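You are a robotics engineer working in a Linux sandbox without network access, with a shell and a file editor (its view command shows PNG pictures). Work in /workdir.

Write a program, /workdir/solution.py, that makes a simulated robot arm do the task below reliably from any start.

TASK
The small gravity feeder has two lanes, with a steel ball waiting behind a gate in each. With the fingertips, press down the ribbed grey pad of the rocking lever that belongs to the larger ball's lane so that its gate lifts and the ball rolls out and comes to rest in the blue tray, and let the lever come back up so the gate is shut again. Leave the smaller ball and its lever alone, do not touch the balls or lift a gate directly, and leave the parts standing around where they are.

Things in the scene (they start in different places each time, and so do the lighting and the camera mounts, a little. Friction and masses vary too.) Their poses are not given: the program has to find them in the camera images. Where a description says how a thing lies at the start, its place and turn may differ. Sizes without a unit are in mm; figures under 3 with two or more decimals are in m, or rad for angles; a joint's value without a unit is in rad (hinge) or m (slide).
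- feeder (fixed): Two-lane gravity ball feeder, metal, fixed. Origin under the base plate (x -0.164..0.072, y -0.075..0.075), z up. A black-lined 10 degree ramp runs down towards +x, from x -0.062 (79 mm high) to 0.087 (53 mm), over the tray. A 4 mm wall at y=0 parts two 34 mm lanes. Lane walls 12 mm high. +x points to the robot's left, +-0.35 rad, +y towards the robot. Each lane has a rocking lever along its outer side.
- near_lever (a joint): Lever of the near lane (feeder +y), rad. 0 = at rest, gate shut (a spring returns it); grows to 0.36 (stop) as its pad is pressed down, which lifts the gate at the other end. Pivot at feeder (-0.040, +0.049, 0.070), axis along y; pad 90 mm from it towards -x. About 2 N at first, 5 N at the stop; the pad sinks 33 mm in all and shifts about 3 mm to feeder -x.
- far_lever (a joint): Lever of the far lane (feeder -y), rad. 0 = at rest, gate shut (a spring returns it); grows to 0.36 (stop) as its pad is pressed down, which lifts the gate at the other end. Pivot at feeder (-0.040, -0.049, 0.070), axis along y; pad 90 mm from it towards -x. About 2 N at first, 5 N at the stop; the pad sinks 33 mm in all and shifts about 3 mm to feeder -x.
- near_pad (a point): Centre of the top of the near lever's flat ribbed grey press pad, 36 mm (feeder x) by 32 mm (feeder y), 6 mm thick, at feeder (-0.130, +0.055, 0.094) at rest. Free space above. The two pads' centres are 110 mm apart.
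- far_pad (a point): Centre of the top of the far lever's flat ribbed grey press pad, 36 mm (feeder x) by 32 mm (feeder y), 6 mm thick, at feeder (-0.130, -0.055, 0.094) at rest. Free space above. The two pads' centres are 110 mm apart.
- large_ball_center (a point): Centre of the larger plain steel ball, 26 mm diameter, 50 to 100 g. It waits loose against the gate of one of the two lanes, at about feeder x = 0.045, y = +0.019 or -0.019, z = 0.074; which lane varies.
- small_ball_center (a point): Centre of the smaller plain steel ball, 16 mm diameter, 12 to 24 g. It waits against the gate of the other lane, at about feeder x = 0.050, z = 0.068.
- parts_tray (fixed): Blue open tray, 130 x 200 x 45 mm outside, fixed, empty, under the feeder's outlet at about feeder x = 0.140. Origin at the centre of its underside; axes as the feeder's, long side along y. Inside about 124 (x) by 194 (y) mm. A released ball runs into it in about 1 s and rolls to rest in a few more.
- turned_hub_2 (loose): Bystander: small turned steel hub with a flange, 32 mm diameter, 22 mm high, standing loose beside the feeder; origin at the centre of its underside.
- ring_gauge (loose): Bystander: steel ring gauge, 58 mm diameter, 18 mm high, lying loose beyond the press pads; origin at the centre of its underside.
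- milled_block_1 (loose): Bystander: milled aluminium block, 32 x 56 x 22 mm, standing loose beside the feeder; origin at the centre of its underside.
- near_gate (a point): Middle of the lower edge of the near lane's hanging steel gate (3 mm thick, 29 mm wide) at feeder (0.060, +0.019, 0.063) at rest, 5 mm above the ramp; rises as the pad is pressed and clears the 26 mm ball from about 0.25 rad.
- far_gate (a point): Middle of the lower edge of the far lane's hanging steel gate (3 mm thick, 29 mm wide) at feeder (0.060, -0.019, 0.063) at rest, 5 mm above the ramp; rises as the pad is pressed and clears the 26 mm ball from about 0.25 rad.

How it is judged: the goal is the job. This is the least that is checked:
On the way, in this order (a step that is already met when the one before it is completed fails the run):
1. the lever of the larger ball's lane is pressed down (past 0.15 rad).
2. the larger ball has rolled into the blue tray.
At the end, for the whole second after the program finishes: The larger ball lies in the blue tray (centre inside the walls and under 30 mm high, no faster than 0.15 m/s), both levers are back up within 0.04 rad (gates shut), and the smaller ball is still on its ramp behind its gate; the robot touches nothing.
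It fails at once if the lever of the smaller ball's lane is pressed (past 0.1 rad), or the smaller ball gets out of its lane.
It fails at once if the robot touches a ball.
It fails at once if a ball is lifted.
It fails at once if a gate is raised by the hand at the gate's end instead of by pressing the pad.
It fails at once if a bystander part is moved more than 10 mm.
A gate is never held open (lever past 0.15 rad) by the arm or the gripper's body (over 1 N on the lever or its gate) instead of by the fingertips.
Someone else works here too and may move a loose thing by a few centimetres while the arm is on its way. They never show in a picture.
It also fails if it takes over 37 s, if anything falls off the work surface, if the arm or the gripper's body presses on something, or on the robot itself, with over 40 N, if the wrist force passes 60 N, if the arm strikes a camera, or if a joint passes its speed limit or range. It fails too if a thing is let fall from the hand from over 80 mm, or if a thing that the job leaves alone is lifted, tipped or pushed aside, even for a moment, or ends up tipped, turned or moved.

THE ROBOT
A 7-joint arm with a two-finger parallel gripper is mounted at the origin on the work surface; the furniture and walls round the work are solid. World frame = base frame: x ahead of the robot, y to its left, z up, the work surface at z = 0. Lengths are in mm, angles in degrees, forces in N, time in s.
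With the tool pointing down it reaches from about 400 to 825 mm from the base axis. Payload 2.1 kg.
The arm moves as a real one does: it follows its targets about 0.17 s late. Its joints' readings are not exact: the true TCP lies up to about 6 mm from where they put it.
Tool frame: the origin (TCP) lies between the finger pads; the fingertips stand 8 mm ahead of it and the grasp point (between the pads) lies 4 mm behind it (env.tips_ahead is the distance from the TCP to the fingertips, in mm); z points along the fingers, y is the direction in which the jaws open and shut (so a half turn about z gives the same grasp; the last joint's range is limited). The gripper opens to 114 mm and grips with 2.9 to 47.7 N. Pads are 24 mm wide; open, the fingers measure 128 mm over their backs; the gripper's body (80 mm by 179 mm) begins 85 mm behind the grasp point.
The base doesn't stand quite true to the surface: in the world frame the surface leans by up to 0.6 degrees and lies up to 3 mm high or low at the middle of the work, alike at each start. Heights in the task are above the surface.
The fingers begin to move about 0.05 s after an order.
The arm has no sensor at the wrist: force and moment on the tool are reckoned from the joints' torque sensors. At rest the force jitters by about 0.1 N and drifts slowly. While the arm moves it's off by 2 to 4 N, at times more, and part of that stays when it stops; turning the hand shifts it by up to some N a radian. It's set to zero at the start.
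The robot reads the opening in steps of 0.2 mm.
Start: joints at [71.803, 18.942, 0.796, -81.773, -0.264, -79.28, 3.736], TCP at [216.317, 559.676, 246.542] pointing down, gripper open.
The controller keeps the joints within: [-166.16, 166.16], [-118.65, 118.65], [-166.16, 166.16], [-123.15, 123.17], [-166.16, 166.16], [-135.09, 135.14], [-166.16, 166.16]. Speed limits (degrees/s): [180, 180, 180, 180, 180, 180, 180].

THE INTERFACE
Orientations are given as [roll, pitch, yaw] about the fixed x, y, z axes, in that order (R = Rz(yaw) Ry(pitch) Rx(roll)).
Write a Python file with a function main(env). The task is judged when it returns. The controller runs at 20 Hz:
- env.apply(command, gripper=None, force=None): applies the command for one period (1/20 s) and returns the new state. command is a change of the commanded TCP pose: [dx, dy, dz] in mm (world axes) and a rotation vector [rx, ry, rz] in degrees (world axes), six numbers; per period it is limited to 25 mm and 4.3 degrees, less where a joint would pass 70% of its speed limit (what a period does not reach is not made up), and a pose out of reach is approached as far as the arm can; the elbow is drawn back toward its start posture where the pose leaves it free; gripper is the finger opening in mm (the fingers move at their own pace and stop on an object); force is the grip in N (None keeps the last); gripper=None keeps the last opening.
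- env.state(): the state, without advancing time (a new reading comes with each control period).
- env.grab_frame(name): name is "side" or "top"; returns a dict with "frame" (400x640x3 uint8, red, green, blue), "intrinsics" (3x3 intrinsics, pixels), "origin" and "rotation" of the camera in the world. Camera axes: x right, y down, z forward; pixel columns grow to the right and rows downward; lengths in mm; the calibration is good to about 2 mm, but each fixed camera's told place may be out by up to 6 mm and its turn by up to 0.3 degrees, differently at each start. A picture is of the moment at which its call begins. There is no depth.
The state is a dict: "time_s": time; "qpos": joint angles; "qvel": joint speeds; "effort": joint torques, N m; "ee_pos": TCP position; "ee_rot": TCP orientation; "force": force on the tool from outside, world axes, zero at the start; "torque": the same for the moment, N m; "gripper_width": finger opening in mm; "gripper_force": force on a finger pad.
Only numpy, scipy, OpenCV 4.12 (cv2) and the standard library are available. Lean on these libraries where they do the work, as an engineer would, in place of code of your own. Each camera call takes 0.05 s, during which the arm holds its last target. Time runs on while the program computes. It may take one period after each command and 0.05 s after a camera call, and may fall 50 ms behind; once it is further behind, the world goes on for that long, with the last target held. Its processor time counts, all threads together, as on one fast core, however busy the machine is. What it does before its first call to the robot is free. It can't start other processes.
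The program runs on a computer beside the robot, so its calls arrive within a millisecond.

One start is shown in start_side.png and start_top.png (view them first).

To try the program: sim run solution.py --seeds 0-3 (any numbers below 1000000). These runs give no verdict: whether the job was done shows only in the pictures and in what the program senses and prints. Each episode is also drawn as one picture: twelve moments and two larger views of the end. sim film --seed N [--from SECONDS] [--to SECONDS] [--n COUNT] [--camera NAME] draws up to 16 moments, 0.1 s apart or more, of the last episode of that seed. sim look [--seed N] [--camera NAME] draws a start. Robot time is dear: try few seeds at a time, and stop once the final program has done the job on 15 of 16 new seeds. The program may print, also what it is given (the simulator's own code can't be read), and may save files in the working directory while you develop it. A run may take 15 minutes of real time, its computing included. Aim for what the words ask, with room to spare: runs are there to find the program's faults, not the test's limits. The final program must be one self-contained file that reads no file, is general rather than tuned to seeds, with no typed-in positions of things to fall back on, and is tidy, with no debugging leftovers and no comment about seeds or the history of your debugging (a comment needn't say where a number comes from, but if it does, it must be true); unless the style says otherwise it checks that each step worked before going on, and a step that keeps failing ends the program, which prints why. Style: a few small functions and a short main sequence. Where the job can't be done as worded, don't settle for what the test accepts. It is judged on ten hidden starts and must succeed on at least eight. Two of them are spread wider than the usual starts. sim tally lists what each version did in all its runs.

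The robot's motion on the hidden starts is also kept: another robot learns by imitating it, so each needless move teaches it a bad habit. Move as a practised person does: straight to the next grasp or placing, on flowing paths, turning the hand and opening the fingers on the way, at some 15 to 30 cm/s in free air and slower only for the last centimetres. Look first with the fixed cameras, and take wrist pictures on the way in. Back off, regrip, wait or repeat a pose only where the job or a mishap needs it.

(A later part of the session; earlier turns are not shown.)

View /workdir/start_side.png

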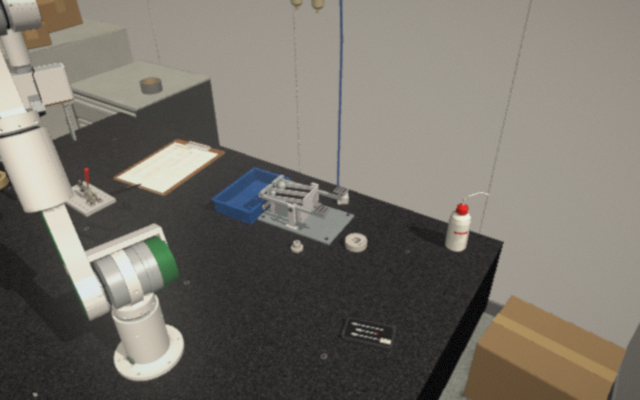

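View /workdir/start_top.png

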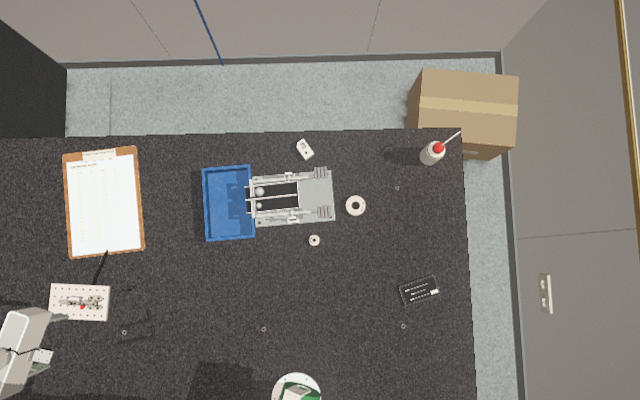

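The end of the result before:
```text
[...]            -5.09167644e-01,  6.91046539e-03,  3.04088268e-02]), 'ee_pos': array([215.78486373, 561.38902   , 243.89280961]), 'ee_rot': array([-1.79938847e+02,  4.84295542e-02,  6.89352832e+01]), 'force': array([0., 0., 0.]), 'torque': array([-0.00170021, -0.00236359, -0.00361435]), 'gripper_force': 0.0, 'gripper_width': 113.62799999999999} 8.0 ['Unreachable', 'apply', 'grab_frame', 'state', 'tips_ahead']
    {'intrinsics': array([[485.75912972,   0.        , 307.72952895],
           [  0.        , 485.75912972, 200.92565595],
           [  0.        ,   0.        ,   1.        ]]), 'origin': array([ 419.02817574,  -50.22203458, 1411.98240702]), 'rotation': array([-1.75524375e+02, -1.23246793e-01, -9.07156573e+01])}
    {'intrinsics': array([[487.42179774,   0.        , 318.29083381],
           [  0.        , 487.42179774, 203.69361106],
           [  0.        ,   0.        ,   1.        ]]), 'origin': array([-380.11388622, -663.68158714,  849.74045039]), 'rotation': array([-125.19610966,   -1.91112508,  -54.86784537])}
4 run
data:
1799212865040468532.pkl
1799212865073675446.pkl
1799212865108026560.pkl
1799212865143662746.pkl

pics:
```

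```bash
cd /workdir; cat > v.py <<'E'
import pickle,glob,cv2,numpy as np
rows=[]
for f in sorted(glob.glob('data/*.pkl')):
    d=pickle.load(open(f,'rb'));r=[]
    for n in('top','side'):
        im=d[n][0]['frame']; print(np.std(im.astype(float)-d[n][1]['frame']))
        b=(im[...,2].astype(int)-im[...,0]>50).astype(np.uint8)
        b=cv2.morphologyEx(b,cv2.MORPH_OPEN,np.ones((7,7)))
        y,x=np.nonzero(b);cx,cy=int(np.median(x))+45,int(np.median(y))
        r.append(cv2.resize(im[cy-55:cy+55,cx-85:cx+85,::-1],None,fx=5,fy=5,interpolation=cv2.INTER_CUBIC))
    rows.append(np.hstack(r))
cv2.imwrite('a.png',np.vstack(rows[:2]));cv2.imwrite('b.png',np.vstack(rows[2:4]))
E
python3 v.py; ls run* -R | head
```

View /workdir/a.png

View /workdir/b.png

```text
2.4889571578774494
1.9533408838952897
2.4816552352129606
1.8930410608064754
2.6733690412690825
1.8638271003720577
2.4459333528477587
1.915725948536703
ls: cannot access 'run*': No such file or directory
```

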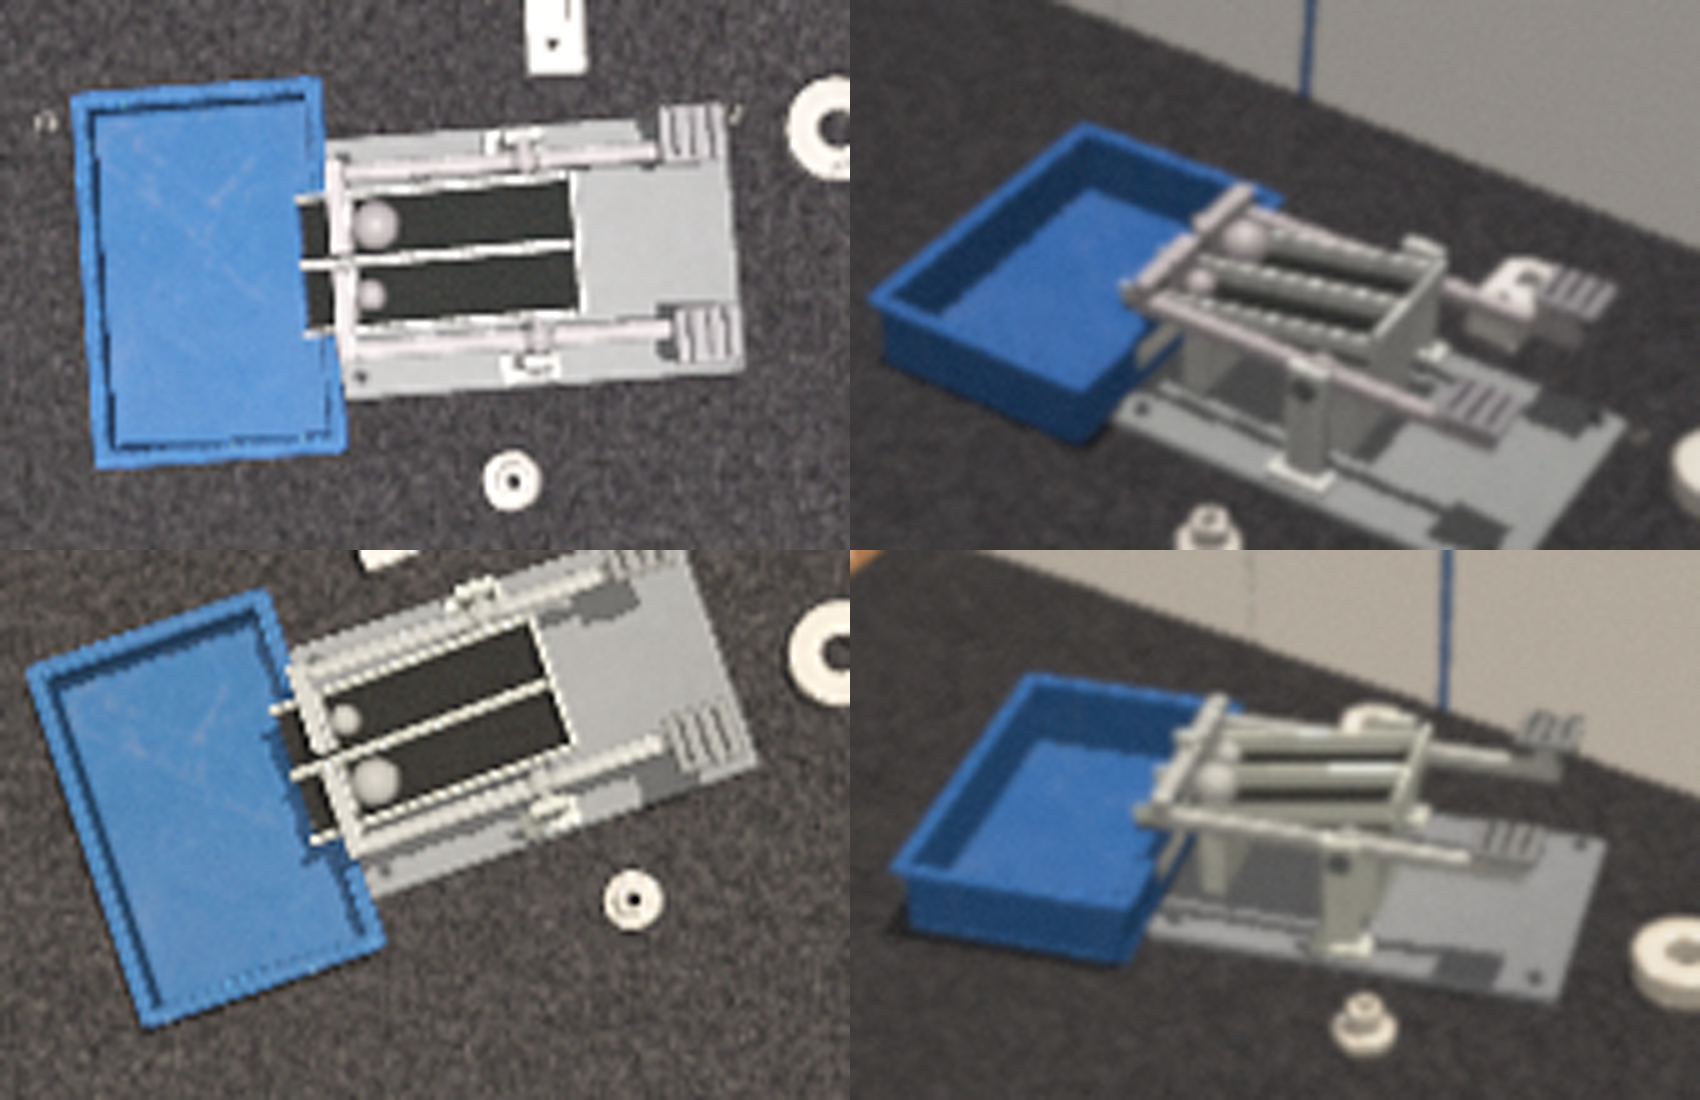

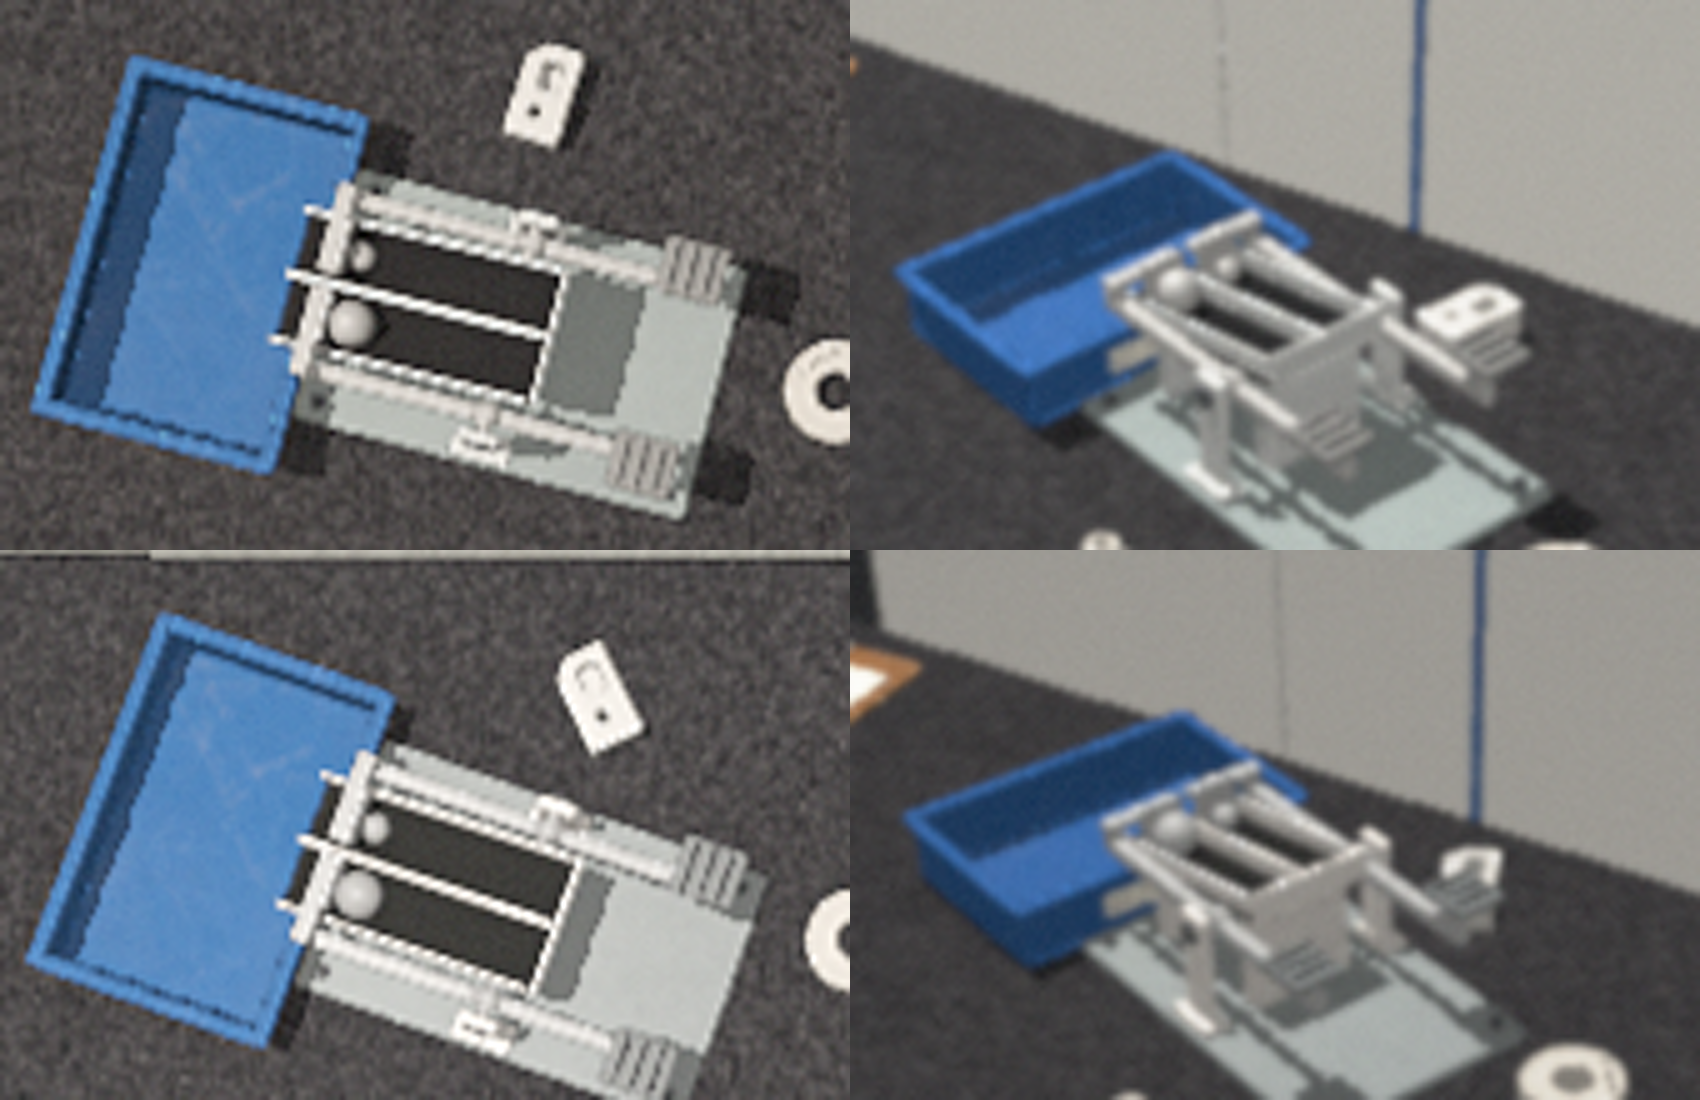

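```bash
cd /workdir; cat > r.py <<'E'
import pickle,glob,cv2,numpy as np
from scipy.spatial.transform import Rotation as R
from scipy.optimize import minimize
from scipy.ndimage import map_coordinates as mc
def proj(c,P):
    q=(P-c['origin'])@R.from_euler('xyz',c['rotation'],degrees=True).as_matrix()@c['intrinsics'].T
    return q[...,:2]/q[...,2:]
def back(c,uv,z):
    d=np.c_[uv,np.ones(len(uv))]@np.linalg.inv(c['intrinsics']).T@R.from_euler('xyz',c['rotation'],degrees=True).as_matrix().T
    return c['origin']+d*((z-c['origin'][2])/d[:,2:])
def W(p,P): return P@R.from_euler('z',p[2]).as_matrix().T+[p[0],p[1],0]
out=[]
for f in sorted(glob.glob('data/*.pkl')):
    d=pickle.load(open(f,'rb'));c=d['top'][0];im=c['frame']
    b=(im[...,2].astype(int)-im[...,0]>25).astype(np.uint8)
    n,l,st,_=cv2.connectedComponentsWithStats(b);k=1+st[1:,4].argmax()
    y,x=np.nonzero(l==k);P=back(c,np.c_[x,y],45)
    (cx,cy),(w,h),a=cv2.minAreaRect(P[:,:2].astype('f4'))
    if w>h:a+=90;w,h=h,w
    a=np.radians(a%180);print(cx,cy,w,h,np.degrees(a))
    p=[cx-140*np.cos(a),cy-140*np.sin(a),a]
    X,Y=np.meshgrid(np.arange(-180,220,.5),np.arange(115,-115,-.5))
    Z=np.where(X<-75,94,np.where(X<95,79-(X+62)*.176+6,45))
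    uv=proj(c,W(p,np.dstack([X,Y,Z]))).astype('f4')
    o=cv2.remap(np.mean([k['frame'] for k in d['top']],0).astype('u1'),uv[...,0],uv[...,1],cv2.INTER_CUBIC)[...,::-1].copy()
    def m(x,y):return int((x+180)*2),int((115-y)*2)
    for s in(1,-1):
        cv2.rectangle(o,m(-148,s*39),m(-112,s*71),(0,0,255));cv2.rectangle(o,m(-62,s*2),m(87,s*36),(0,0,255));cv2.circle(o,m(45,19*s),26,(0,255,0))
    cv2.rectangle(o,m(75,100),m(205,-100),(0,0,255))
    out.append(o)
cv2.imwrite('a.png',np.vstack([np.hstack(out[:2]),np.hstack(out[2:4])]))
E
python3 r.py; for s in 4 5 6 7 8 9 10 11 12 13 14 15; do sim look --seed $s --camera top; done; ls pics
```

View /workdir/a.png

```text
498.474609375 -10.905143737792969 144.55799865722656 214.5745391845703 93.34930109977722
518.902099609375 129.3826141357422 143.68576049804688 213.9683380126953 107.8393497467041
588.9335327148438 124.01747131347656 144.93191528320312 215.09765625 73.46923828125
606.031494140625 187.42080688476562 144.56150817871094 214.605224609375 70.3949203491211
picture: /workdir/pics/look_1.png
picture: /workdir/pics/look_2.png
picture: /workdir/pics/look_3.png
picture: /workdir/pics/look_4.png
picture: /workdir/pics/look_5.png
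picture: /workdir/pics/look_6.png
picture: /workdir/pics/look_7.png
picture: /workdir/pics/look_8.png
picture: /workdir/pics/look_9.png
picture: /workdir/pics/look_10.png
picture: /workdir/pics/look_11.png
picture: /workdir/pics/look_12.png
look_1.png
look_10.png
look_11.png
look_12.png
look_2.png
look_3.png
look_4.png
look_5.png
look_6.png
look_7.png
look_8.png
look_9.png
```

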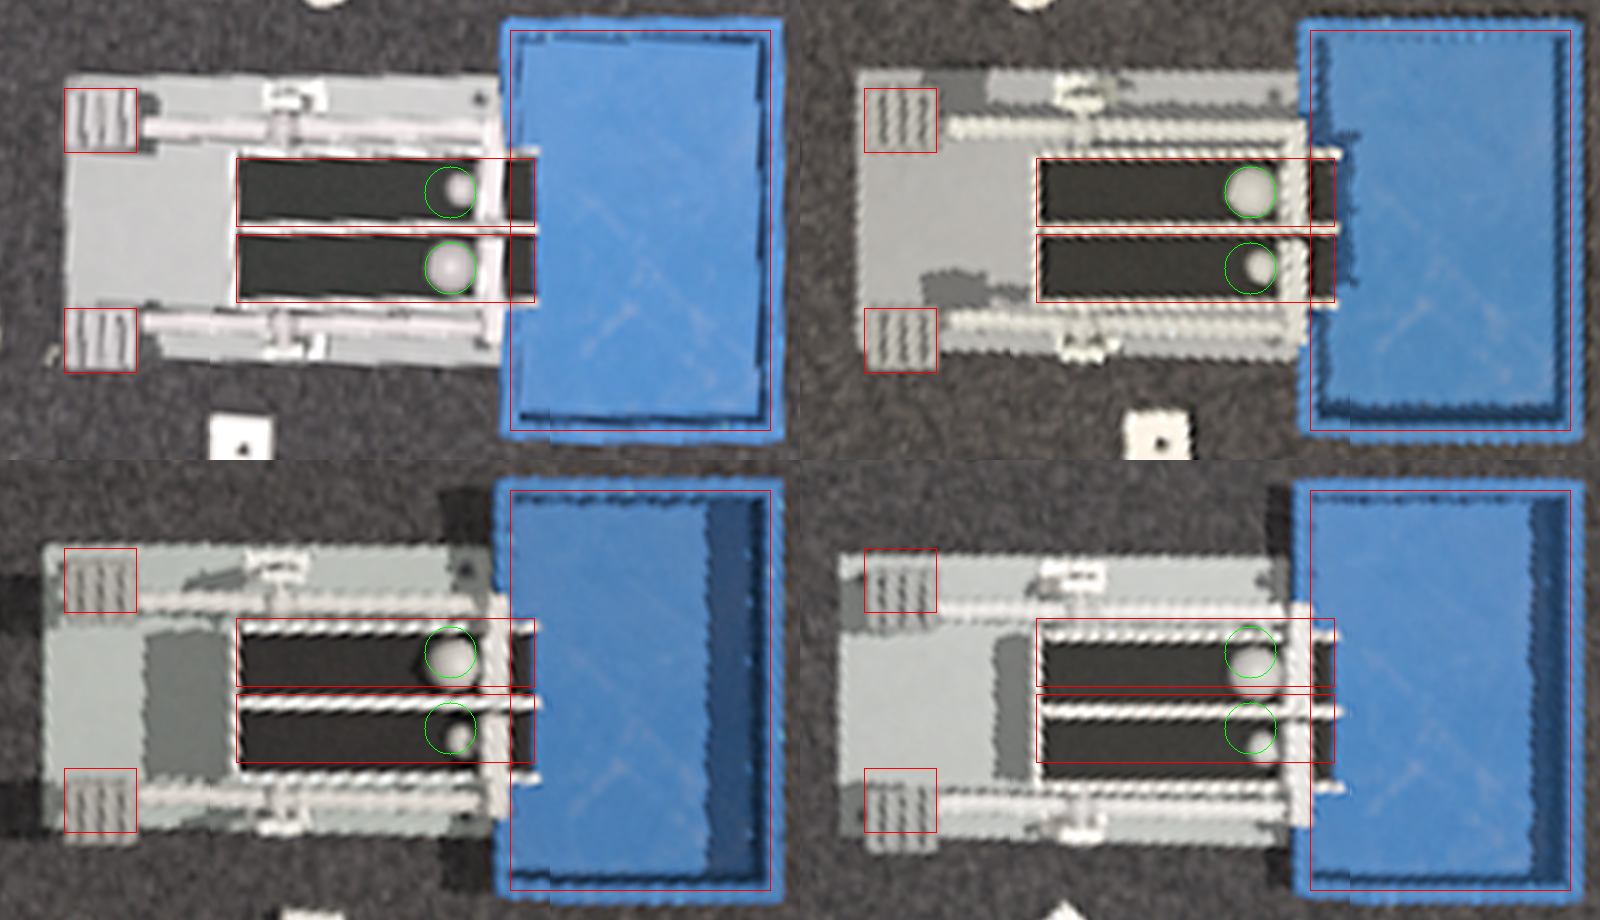

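```bash
cd /workdir; python3 -c "
import cv2,numpy as np
I=[cv2.resize(cv2.imread('pics/look_%d.png'%i),(640,400)) for i in range(1,13)]
print(cv2.imread('pics/look_1.png').shape)
cv2.imwrite('a.png',np.vstack([np.hstack(I[i:i+3]) for i in range(0,12,3)]))"
```

View /workdir/a.png

```text
(400, 640, 3)
```

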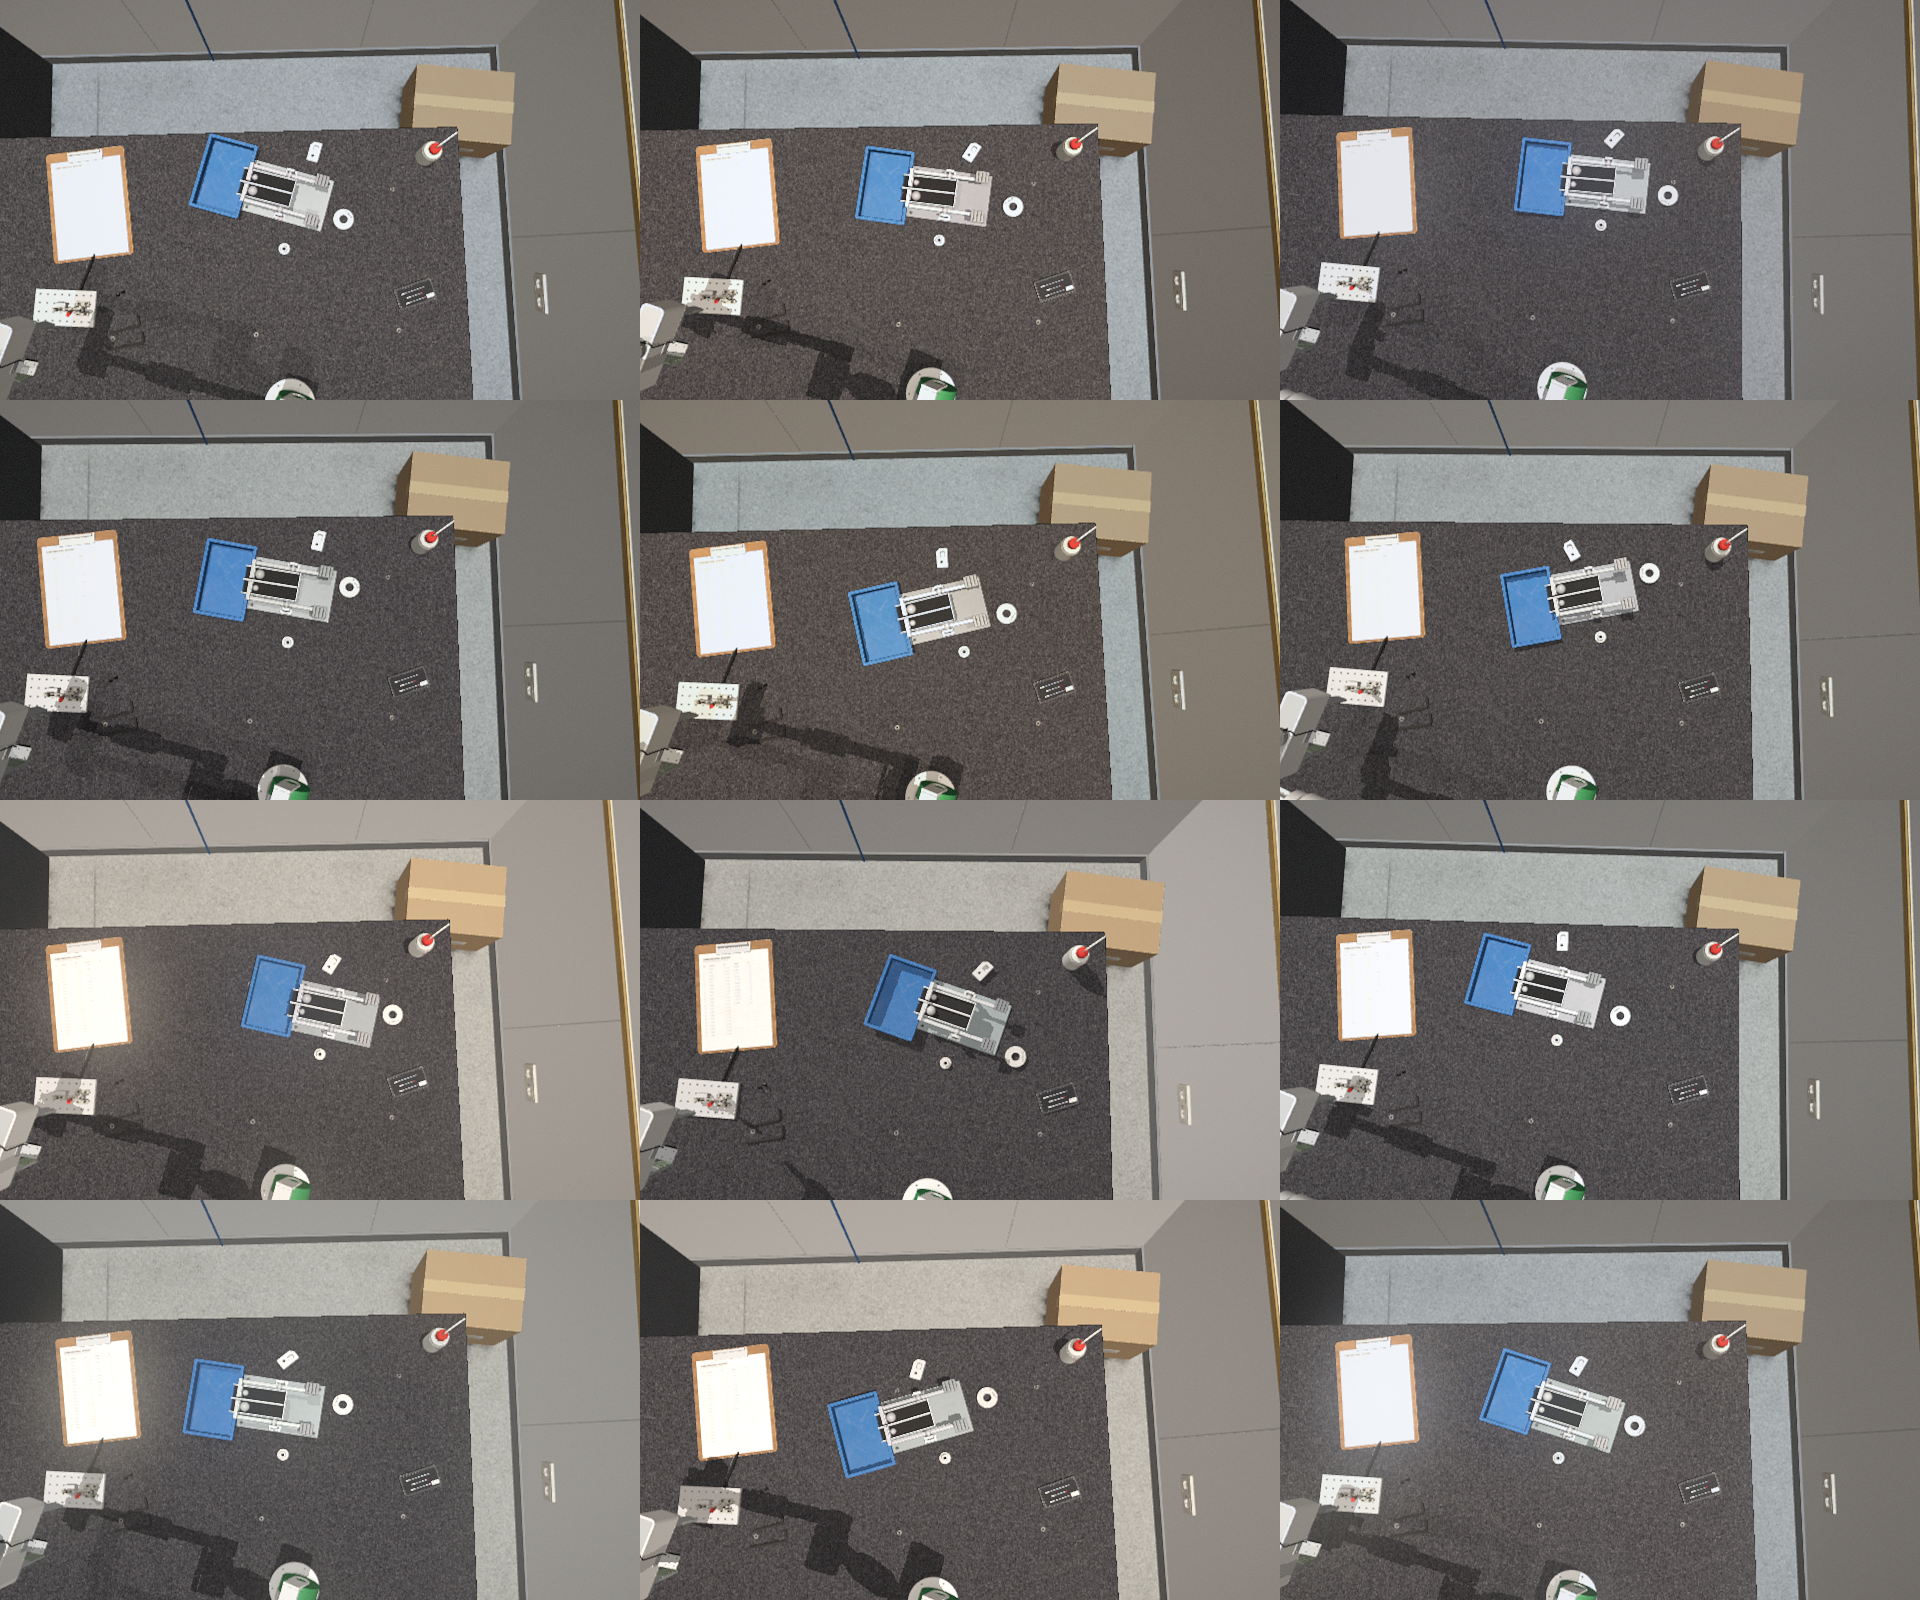

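```bash
cd /workdir; cat > per.py <<'E'
import cv2
import numpy as np
from scipy.ndimage import map_coordinates
from scipy.optimize import minimize
from scipy.spatial.transform import Rotation

TRAY_X, TRAY_RIM_Z = 140.0, 45.0
LANE_Y=19.
class Failure(Exception): pass

def rotation(rpy):
    return Rotation.from_euler("xyz", rpy, degrees=True)

def to_world(pose, points):
    x, y, yaw = pose
    return Rotation.from_euler("z", yaw, degrees=True).apply(points) + [x, y, 0.0]

def project(shot, points):
    rays = rotation(shot["rotation"]).inv().apply(points - shot["origin"]) @ shot["intrinsics"].T
    return rays[:, :2] / rays[:, 2:]

def back_project(shot, pixels, height):
    rays = np.c_[pixels, np.ones(len(pixels))] @ np.linalg.inv(shot["intrinsics"]).T
    rays = rotation(shot["rotation"]).apply(rays)
    return shot["origin"] + rays * (height - shot["origin"][2]) / rays[:, 2:]

def brightness(shot, pose, points):
    u, v = project(shot, to_world(pose, points)).T
    return map_coordinates(shot["frame"][..., 0], [v, u], output=float, order=1)

def tray_pixels(shot):
    red, _, blue = cv2.split(shot["frame"].astype(np.float32))
    mask = (blue > 1.4 * red + 10).astype(np.uint8)
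    mask = cv2.morphologyEx(mask, cv2.MORPH_OPEN, np.ones((2, 2),np.uint8))
    mask = (blue > 1.4 * red + 10).astype(np.uint8)
    contours, _ = cv2.findContours(mask, cv2.RETR_EXTERNAL, cv2.CHAIN_APPROX_NONE)
    return max(contours, key=cv2.contourArea)[:, 0]

def find_tray(shot):
    rim = back_project(shot, tray_pixels(shot), TRAY_RIM_Z)
    (x, y), (w, h), yaw = cv2.minAreaRect(rim[:, :2].astype(np.float32))
    return np.array([x, y, (yaw + 90 * (w > h)) % 180]),(min(w,h),max(w,h))

def on_ramp(xs, ys, above):
    x, y = (a.ravel() for a in np.meshgrid(xs, ys))
    return np.c_[x, y, 79 - (x + 62) * np.tan(np.radians(10)) + above]

def find_feeder(shot, tray):
    along = np.arange(-54, 28, 4.0)
    across = np.r_[-30:-7:4.0, 10:31:4.0]
    walls = np.r_[on_ramp(along, [-37.5, 0, 37.5], 12), on_ramp([-63.5], across, 12),on_ramp([81,84],[-37.5,0,37.5],12)]
    lining = np.r_[on_ramp(along, [-31,-19,-7,7,19,31], 6), on_ramp([-57], across, 6)]
    def cost(p): return brightness(shot,p,lining).mean()-brightness(shot,p,walls).mean()
    g=[np.r_[to_world(tray,[-TRAY_X+dx,dy,0])[:2],tray[2]] for dx in range(-12,13,4) for dy in range(-21,22,3)]
    p=min(g,key=cost)
    r=minimize(cost,p,method="Nelder-Mead",options=dict(initial_simplex=p+np.r_[np.zeros((1,3)),np.diag([2,2,1.])],xatol=.05,fatol=.05))
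    return r.x,-r.fun
E
cat > t.py <<'E'
from per import *
import pickle,glob,time
out=[]
S=[pickle.load(open(f,'rb')) for f in sorted(glob.glob('data/*.pkl'))]
for i in range(1,13): S.append({'top':[dict(S[0]['top'][0],frame=cv2.imread('pics/look_%d.png'%i)[...,::-1].copy())]})
for d in S:
    c=d['top'][0];t0=time.time();t,sz=find_tray(c);p,s=find_feeder(c,t);dt=time.time()-t0
    rel=Rotation.from_euler('z',-p[2],degrees=True).apply(np.r_[t[:2]-p[:2],0])
    g=np.array([(x,y,74) for x in np.arange(34,48,2.) for y in np.arange(-10,11,2.) if np.hypot(x-45,y)<11.5])
    b=[brightness(c,p,g+[0,19*k,0]).mean() for k in(1,-1)]
    print(np.round(p,1),np.round(sz),round(s),rel.round(1)[:2],round(t[2]-p[2],1),np.round(b),round(dt,3))
    if 'side' in d:
        sd=d['side'][0];px=tray_pixels(sd)
        cor=to_world(t,np.array([(a*70.5,b*105.5,45) for a in(1,-1) for b in(1,-1)]));uv=project(sd,cor)
        print('   side',px.min(0)-uv.min(0),px.max(0)[0]-uv.max(0)[0])
    X,Y=np.meshgrid(np.arange(-180,100,.6),np.arange(85,-85,-.6))
    Z=np.where(X<-75,94,np.where(X<95,79-(X+62)*.176+12,45))
    uv=project(c,to_world(p,np.dstack([X,Y,Z]).reshape(-1,3))).astype('f4').reshape(*X.shape,2)
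    o=cv2.remap(c['frame'],uv[...,0],uv[...,1],cv2.INTER_CUBIC)[...,::-1].copy()
    def m(x,y):return int((x+180)/.6),int((85-y)/.6)
    for s in(1,-1):
        cv2.rectangle(o,m(-148,s*39),m(-112,s*71),(0,0,255));cv2.rectangle(o,m(-62,s*2),m(87,s*36),(0,0,255));cv2.circle(o,m(45,19*s),22,(0,255,0))
    out.append(o)
cv2.imwrite('a.png',np.vstack([np.hstack(out[i:i+4]) for i in range(0,16,4)]))
E
python3 t.py
```

View /workdir/a.png

```text
[ 505.3 -150.6   93.4] [144. 214.] 162 [140.1  -1.4] 0.0 [ 83. 193.] 0.021
   side [0.13138876 0.12749332] -10.154020767171346
[560.2  -3.3 107.9] [143. 213.] 154 [139.3  -1.3] -0.1 [196.  93.] 0.019
   side [5.66502554 1.14613591] -3.806179556050097
[555.  -11.1  73.3] [145. 215.] 162 [139.    6.2] 0.2 [172.  72.] 0.018
   side [-1.88321955 -0.72608333] -2.279984928892816
[569.3  53.7  70.5] [145. 214.] 169 [138.3   9.7] -0.0 [192.  96.] 0.019
   side [-1.51613639  3.38789291] -2.7085817063360764
[561.6  49.1  74.2] [147. 217.] 154 [140.8  -1.8] -0.5 [189.  82.] 0.019
[552.8 -12.6  81.9] [142. 212.] 153 [137.8  -2.1] -0.5 [206.  98.] 0.02
[585.5 -65.3  83.3] [143. 214.] 129 [138.3   3.5] -0.2 [ 98. 197.] 0.02
[572.7  34.6  79.2] [149. 220.] 154 [145.5   9.2] 0.1 [ 59. 155.] 0.018
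[495.1  -0.8 102.6] [145. 214.] 146 [140.5  -2. ] -0.4 [ 90. 208.] 0.018
[548.2 -26.4 100.1] [143. 212.] 157 [138.2  11. ] -0.4 [ 91. 197.] 0.018
[503.1 -90.   76.8] [143. 212.] 148 [139.5  -8.3] -0.1 [100. 199.] 0.018
[501.7 -56.5  70.2] [146. 217.] 162 [141.3  11.6] -0.6 [169.  62.] 0.019
[566.2  69.   74.8] [143. 212.] 169 [137.3  -5.3] -0.2 [ 98. 205.] 0.018
[523.3  72.5  80.5] [146. 217.] 140 [139.5  11.4] 0.4 [197. 101.] 0.018
[475.9  53.4 105.4] [146. 217.] 160 [142.5   1.9] -0.5 [ 80. 193.] 0.017
[505.2  19.6  71.6] [145. 217.] 132 [141.5  -8. ] -0.3 [ 95. 205.] 0.019
```

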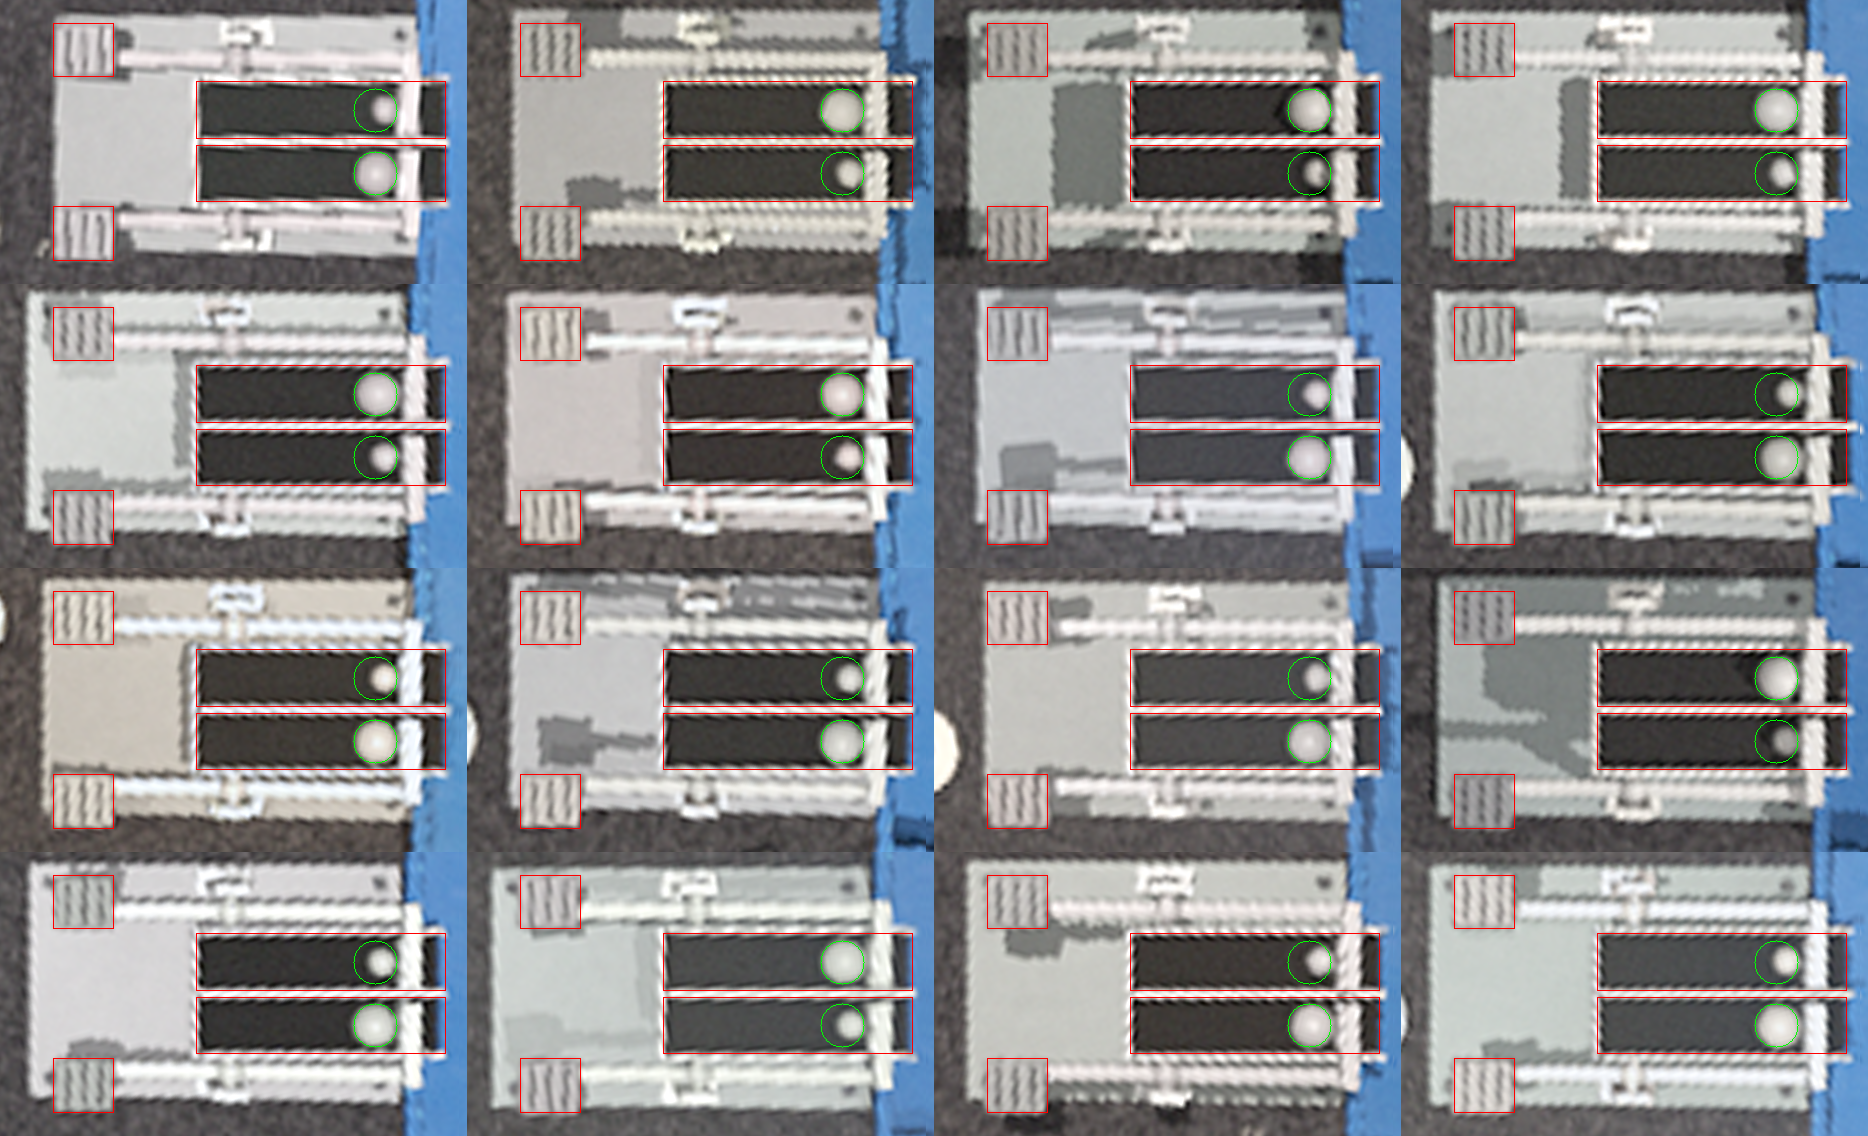

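```bash
cd /workdir; mkdir -p log; (cat per.py; cat <<'E'

import pickle,time
def main(env):
    c=env.grab_frame('top');sd=env.grab_frame('side')
    t,_=find_tray(c);p,_=find_feeder(c,t)
    g=np.array([(x,y,74) for x in np.arange(34,48,2.) for y in np.arange(-10,11,2.) if np.hypot(x-45,y)<11.5])
    b=[brightness(c,p,g+[0,19*k,0]).mean() for k in(1,-1)]
    lane=1 if b[0]>b[1] else -1
    pad=to_world(p,[-132,55*lane,94+8])
    s=env.state();cur=s['ee_pos'].copy();R0=rotation(s['ee_rot']);R1=rotation([180,0,p[2]-90])
    rv=(R1*R0.inv()).as_rotvec(degrees=True)
    L=[];F=[(0,c,sd,s)]
    a=np.array([np.hypot(*cur[:2]),np.arctan2(cur[1],cur[0]),cur[2]]);e=np.array([np.hypot(*pad[:2]),np.arctan2(pad[1],pad[0]),pad[2]+30])
    def go(q,r=np.zeros(3)):
        nonlocal cur
        s=env.apply(np.r_[q-cur,r],gripper=0,force=20);cur=q.copy();L.append((q.copy(),s));return s
    def snap(): F.append((env.state()['time_s'],env.grab_frame('top'),env.grab_frame('side'),env.state()))
    k0=0
    for u in np.linspace(0,1,71)[1:]:
        k=3*u*u-2*u**3;q=a+(e-a)*[k,k,k**3]
        go(np.array([q[0]*np.cos(q[1]),q[0]*np.sin(q[1]),q[2]]),rv*(k-k0));k0=k
    for i in range(8):go(cur)
    snap()
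    for i in range(50):
        s=go(cur-[0,0,1.5])
        print(round(cur[2]-pad[2],1),(s['ee_pos']-pad).round(1),s['force'].round(1),s['torque'].round(2))
        if s['force'][2]>12 or cur[2]-pad[2]<-35:break
    for i in range(8):
        s=go(cur);print((s['ee_pos']-pad).round(1),s['force'].round(1),s['gripper_width'])
    for i in range(5):snap()
    for i in range(25):go(cur+[0,0,3])
    for i in range(25):snap()
    pickle.dump((p,t,lane,L,F),open('log/exp%d.pkl'%time.time_ns(),'wb'))
E
) > exp.py; sim run exp.py --seeds 1
```

```text
seed 1: ran (12.35 s, 0.1 s of it while the program computed)
  peaks (forces smoothed over 0.04 s; joint_speed as a share of its limit): {'wrist_N': 22.33, 'joint_speed': 0.17}
  printed:
    28.5 [ 0.3 -1.3 31.6] [-4.7  0.8 -0.3] [0.02 0.15 0.09]
    27.0 [ 0.4 -1.4 31.7] [-4.8  0.5 -0.2] [0.   0.14 0.06]
    25.5 [ 0.5 -1.5 31.2] [-5.   0.5 -0.3] [0.01 0.15 0.06]
    24.0 [ 0.4 -1.5 30.4] [-5.3  0.8  0.3] [0.01 0.11 0.08]
    22.5 [ 0.4 -1.5 29.3] [-6.2  1.  -0.1] [0.02 0.18 0.09]
    21.0 [ 0.4 -1.6 28.2] [-5.7  0.2 -0.2] [-0.    0.17  0.04]
    19.5 [ 0.4 -1.6 27. ] [-5.6 -0.7 -0.3] [-0.03  0.16 -0.04]
    18.0 [ 0.4 -1.6 25.9] [-4.8 -0.9  0.4] [-0.03  0.11 -0.07]
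    16.5 [ 0.5 -1.6 24.8] [-5.  -0.1 -0.1] [-0.02  0.14  0.  ]
    15.0 [ 0.5 -1.7 23.6] [-5.1 -0.5  0.5] [-0.01  0.08 -0.02]
    13.5 [ 0.6 -1.7 22.5] [-5.4 -1.   0.9] [-0.02  0.07 -0.04]
    12.0 [ 0.7 -1.7 21.1] [-5.5 -0.5  0.6] [-0.01  0.08 -0.02]
    10.5 [ 0.6 -1.7 19.5] [-4.8  0.2  1. ] [-0.    0.04  0.01]
    9.0 [ 0.6 -1.7 17.7] [-4.2  0.4  1.2] [-0.    0.02  0.03]
    7.5 [ 0.5 -1.7 16. ] [-4.1 -0.7  1.9] [-0.03 -0.05 -0.05]
    6.0 [ 0.5 -1.7 14.2] [-4.8 -0.4  1.8] [-0.01 -0.03 -0.02]
    4.5 [ 0.4 -1.7 12.5] [-4.5 -1.3  0.7] [-0.03  0.05 -0.08]
    3.0 [ 0.4 -1.7 10.8] [-5.2 -1.4  0.9] [-0.04  0.05 -0.09]
    1.5 [ 0.4 -1.7  9.2] [-4.9 -0.3  1.3] [-0.01  0.01 -0.01]
    0.0 [ 0.4 -1.7  7.6] [-4.3  0.2  1.1] [ 0.   -0.01  0.  ]
    -1.5 [ 0.3 -1.7  6. ] [-4.3  0.3  2. ] [ 0.01 -0.04  0.04]
    -3.0 [ 0.3 -1.7  4.4] [-4.4  0.4  1.7] [ 0.01 -0.04  0.05]
    -4.5 [ 0.3 -1.7  2.9] [-4.8  0.7  1.2] [ 0.01 -0.01  0.08]
    -6.0 [ 0.4 -1.8  1.5] [-4.8  0.1  3.2] [-0.01  0.05  0.04]
    -7.5 [ 0.4 -2.   0.5] [-4.8 -0.3  4. ] [-0.03  0.03  0.01]
    -9.0 [ 0.5 -2.3 -0.7] [-4.7 -0.8  4.7] [-0.1  -0.01  0.  ]
    -10.5 [ 0.7 -2.7 -2.2] [-5.5 -1.7  4.5] [-0.19  0.04 -0.05]
    -12.0 [ 0.8 -3.1 -3.7] [-5.2 -1.5  4.1] [-0.18  0.09 -0.02]
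    -13.5 [ 0.9 -3.4 -5.3] [-4.3 -0.9  4.1] [-0.18  0.01  0.01]
    -15.0 [ 1.  -3.7 -6.7] [-5.6 -0.7  4.3] [-0.18 -0.01  0.03]
    -16.5 [ 1.1 -4.  -8.2] [-5.1 -1.1  3.9] [-0.21 -0.05 -0.  ]
    -18.0 [ 1.1 -4.2 -9.6] [-4.6 -2.2  4.9] [-0.4  -0.14 -0.02]
    -19.5 [  1.2  -4.4 -11.1] [-3.8 -2.6  5.4] [-0.51 -0.24 -0.03]
    -21.0 [  1.2  -4.6 -12.6] [-3.5 -3.8  5.2] [-0.62 -0.26 -0.08]
    -22.5 [  1.3  -4.7 -14.1] [-3.5 -3.9  5.1] [-0.66 -0.31 -0.07]
    -24.0 [  1.3  -4.9 -15.5] [-3.4 -3.   5.1] [-0.66 -0.39  0.01]
    -25.5 [  1.3  -5.  -17. ] [-3.3 -2.9  5.1] [-0.68 -0.47  0.03]
    -27.0 [  1.3  -5.1 -18.5] [-3.7 -3.9  5.5] [-0.72 -0.56 -0.02]
    -28.5 [  1.3  -5.1 -19.9] [-1.6 -3.8  5.7] [-0.75 -0.68 -0.04]
    -30.0 [  1.3  -5.2 -21.4] [-1.4 -3.5  5.3] [-0.77 -0.7   0.02]
    -31.5 [  1.3  -5.2 -22.9] [-1.7 -3.8  5.2] [-0.82 -0.72  0.01]
    -33.0 [  1.3  -5.2 -24.5] [-2.5 -3.8  5.4] [-0.87 -0.69  0.01]
    -34.5 [  1.2  -5.1 -26. ] [-2.7 -3.3  5.7] [-0.85 -0.71  0.02]
    -36.0 [  1.2  -5.  -27.3] [-3.1 -3.1 10.3] [-0.69 -0.51  0.04]
    [  1.2  -5.  -27.5] [-5.  -2.8 14.2] 0.408
    [  1.3  -5.1 -27.7] [-6.3 -2.1 17.7] 0.408
    [  1.3  -5.1 -27.8] [-6.6 -1.6 19.8] 0.408
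    [  1.4  -5.2 -28. ] [-5.7 -2.1 20.8] 0.408
    [  1.3  -5.2 -28. ] [-5.6 -1.6 21.6] 0.408
    [  1.4  -5.4 -28.1] [-5.3 -1.5 22. ] 0.408
    [  1.4  -5.4 -28.2] [-5.4 -1.4 22.9] 0.408
    [  1.4  -5.4 -28.2] [-5.5 -1.6 22.8] 0.408
seed 1 drawn, picture: /workdir/pics/film_5_1.png
1 run
```

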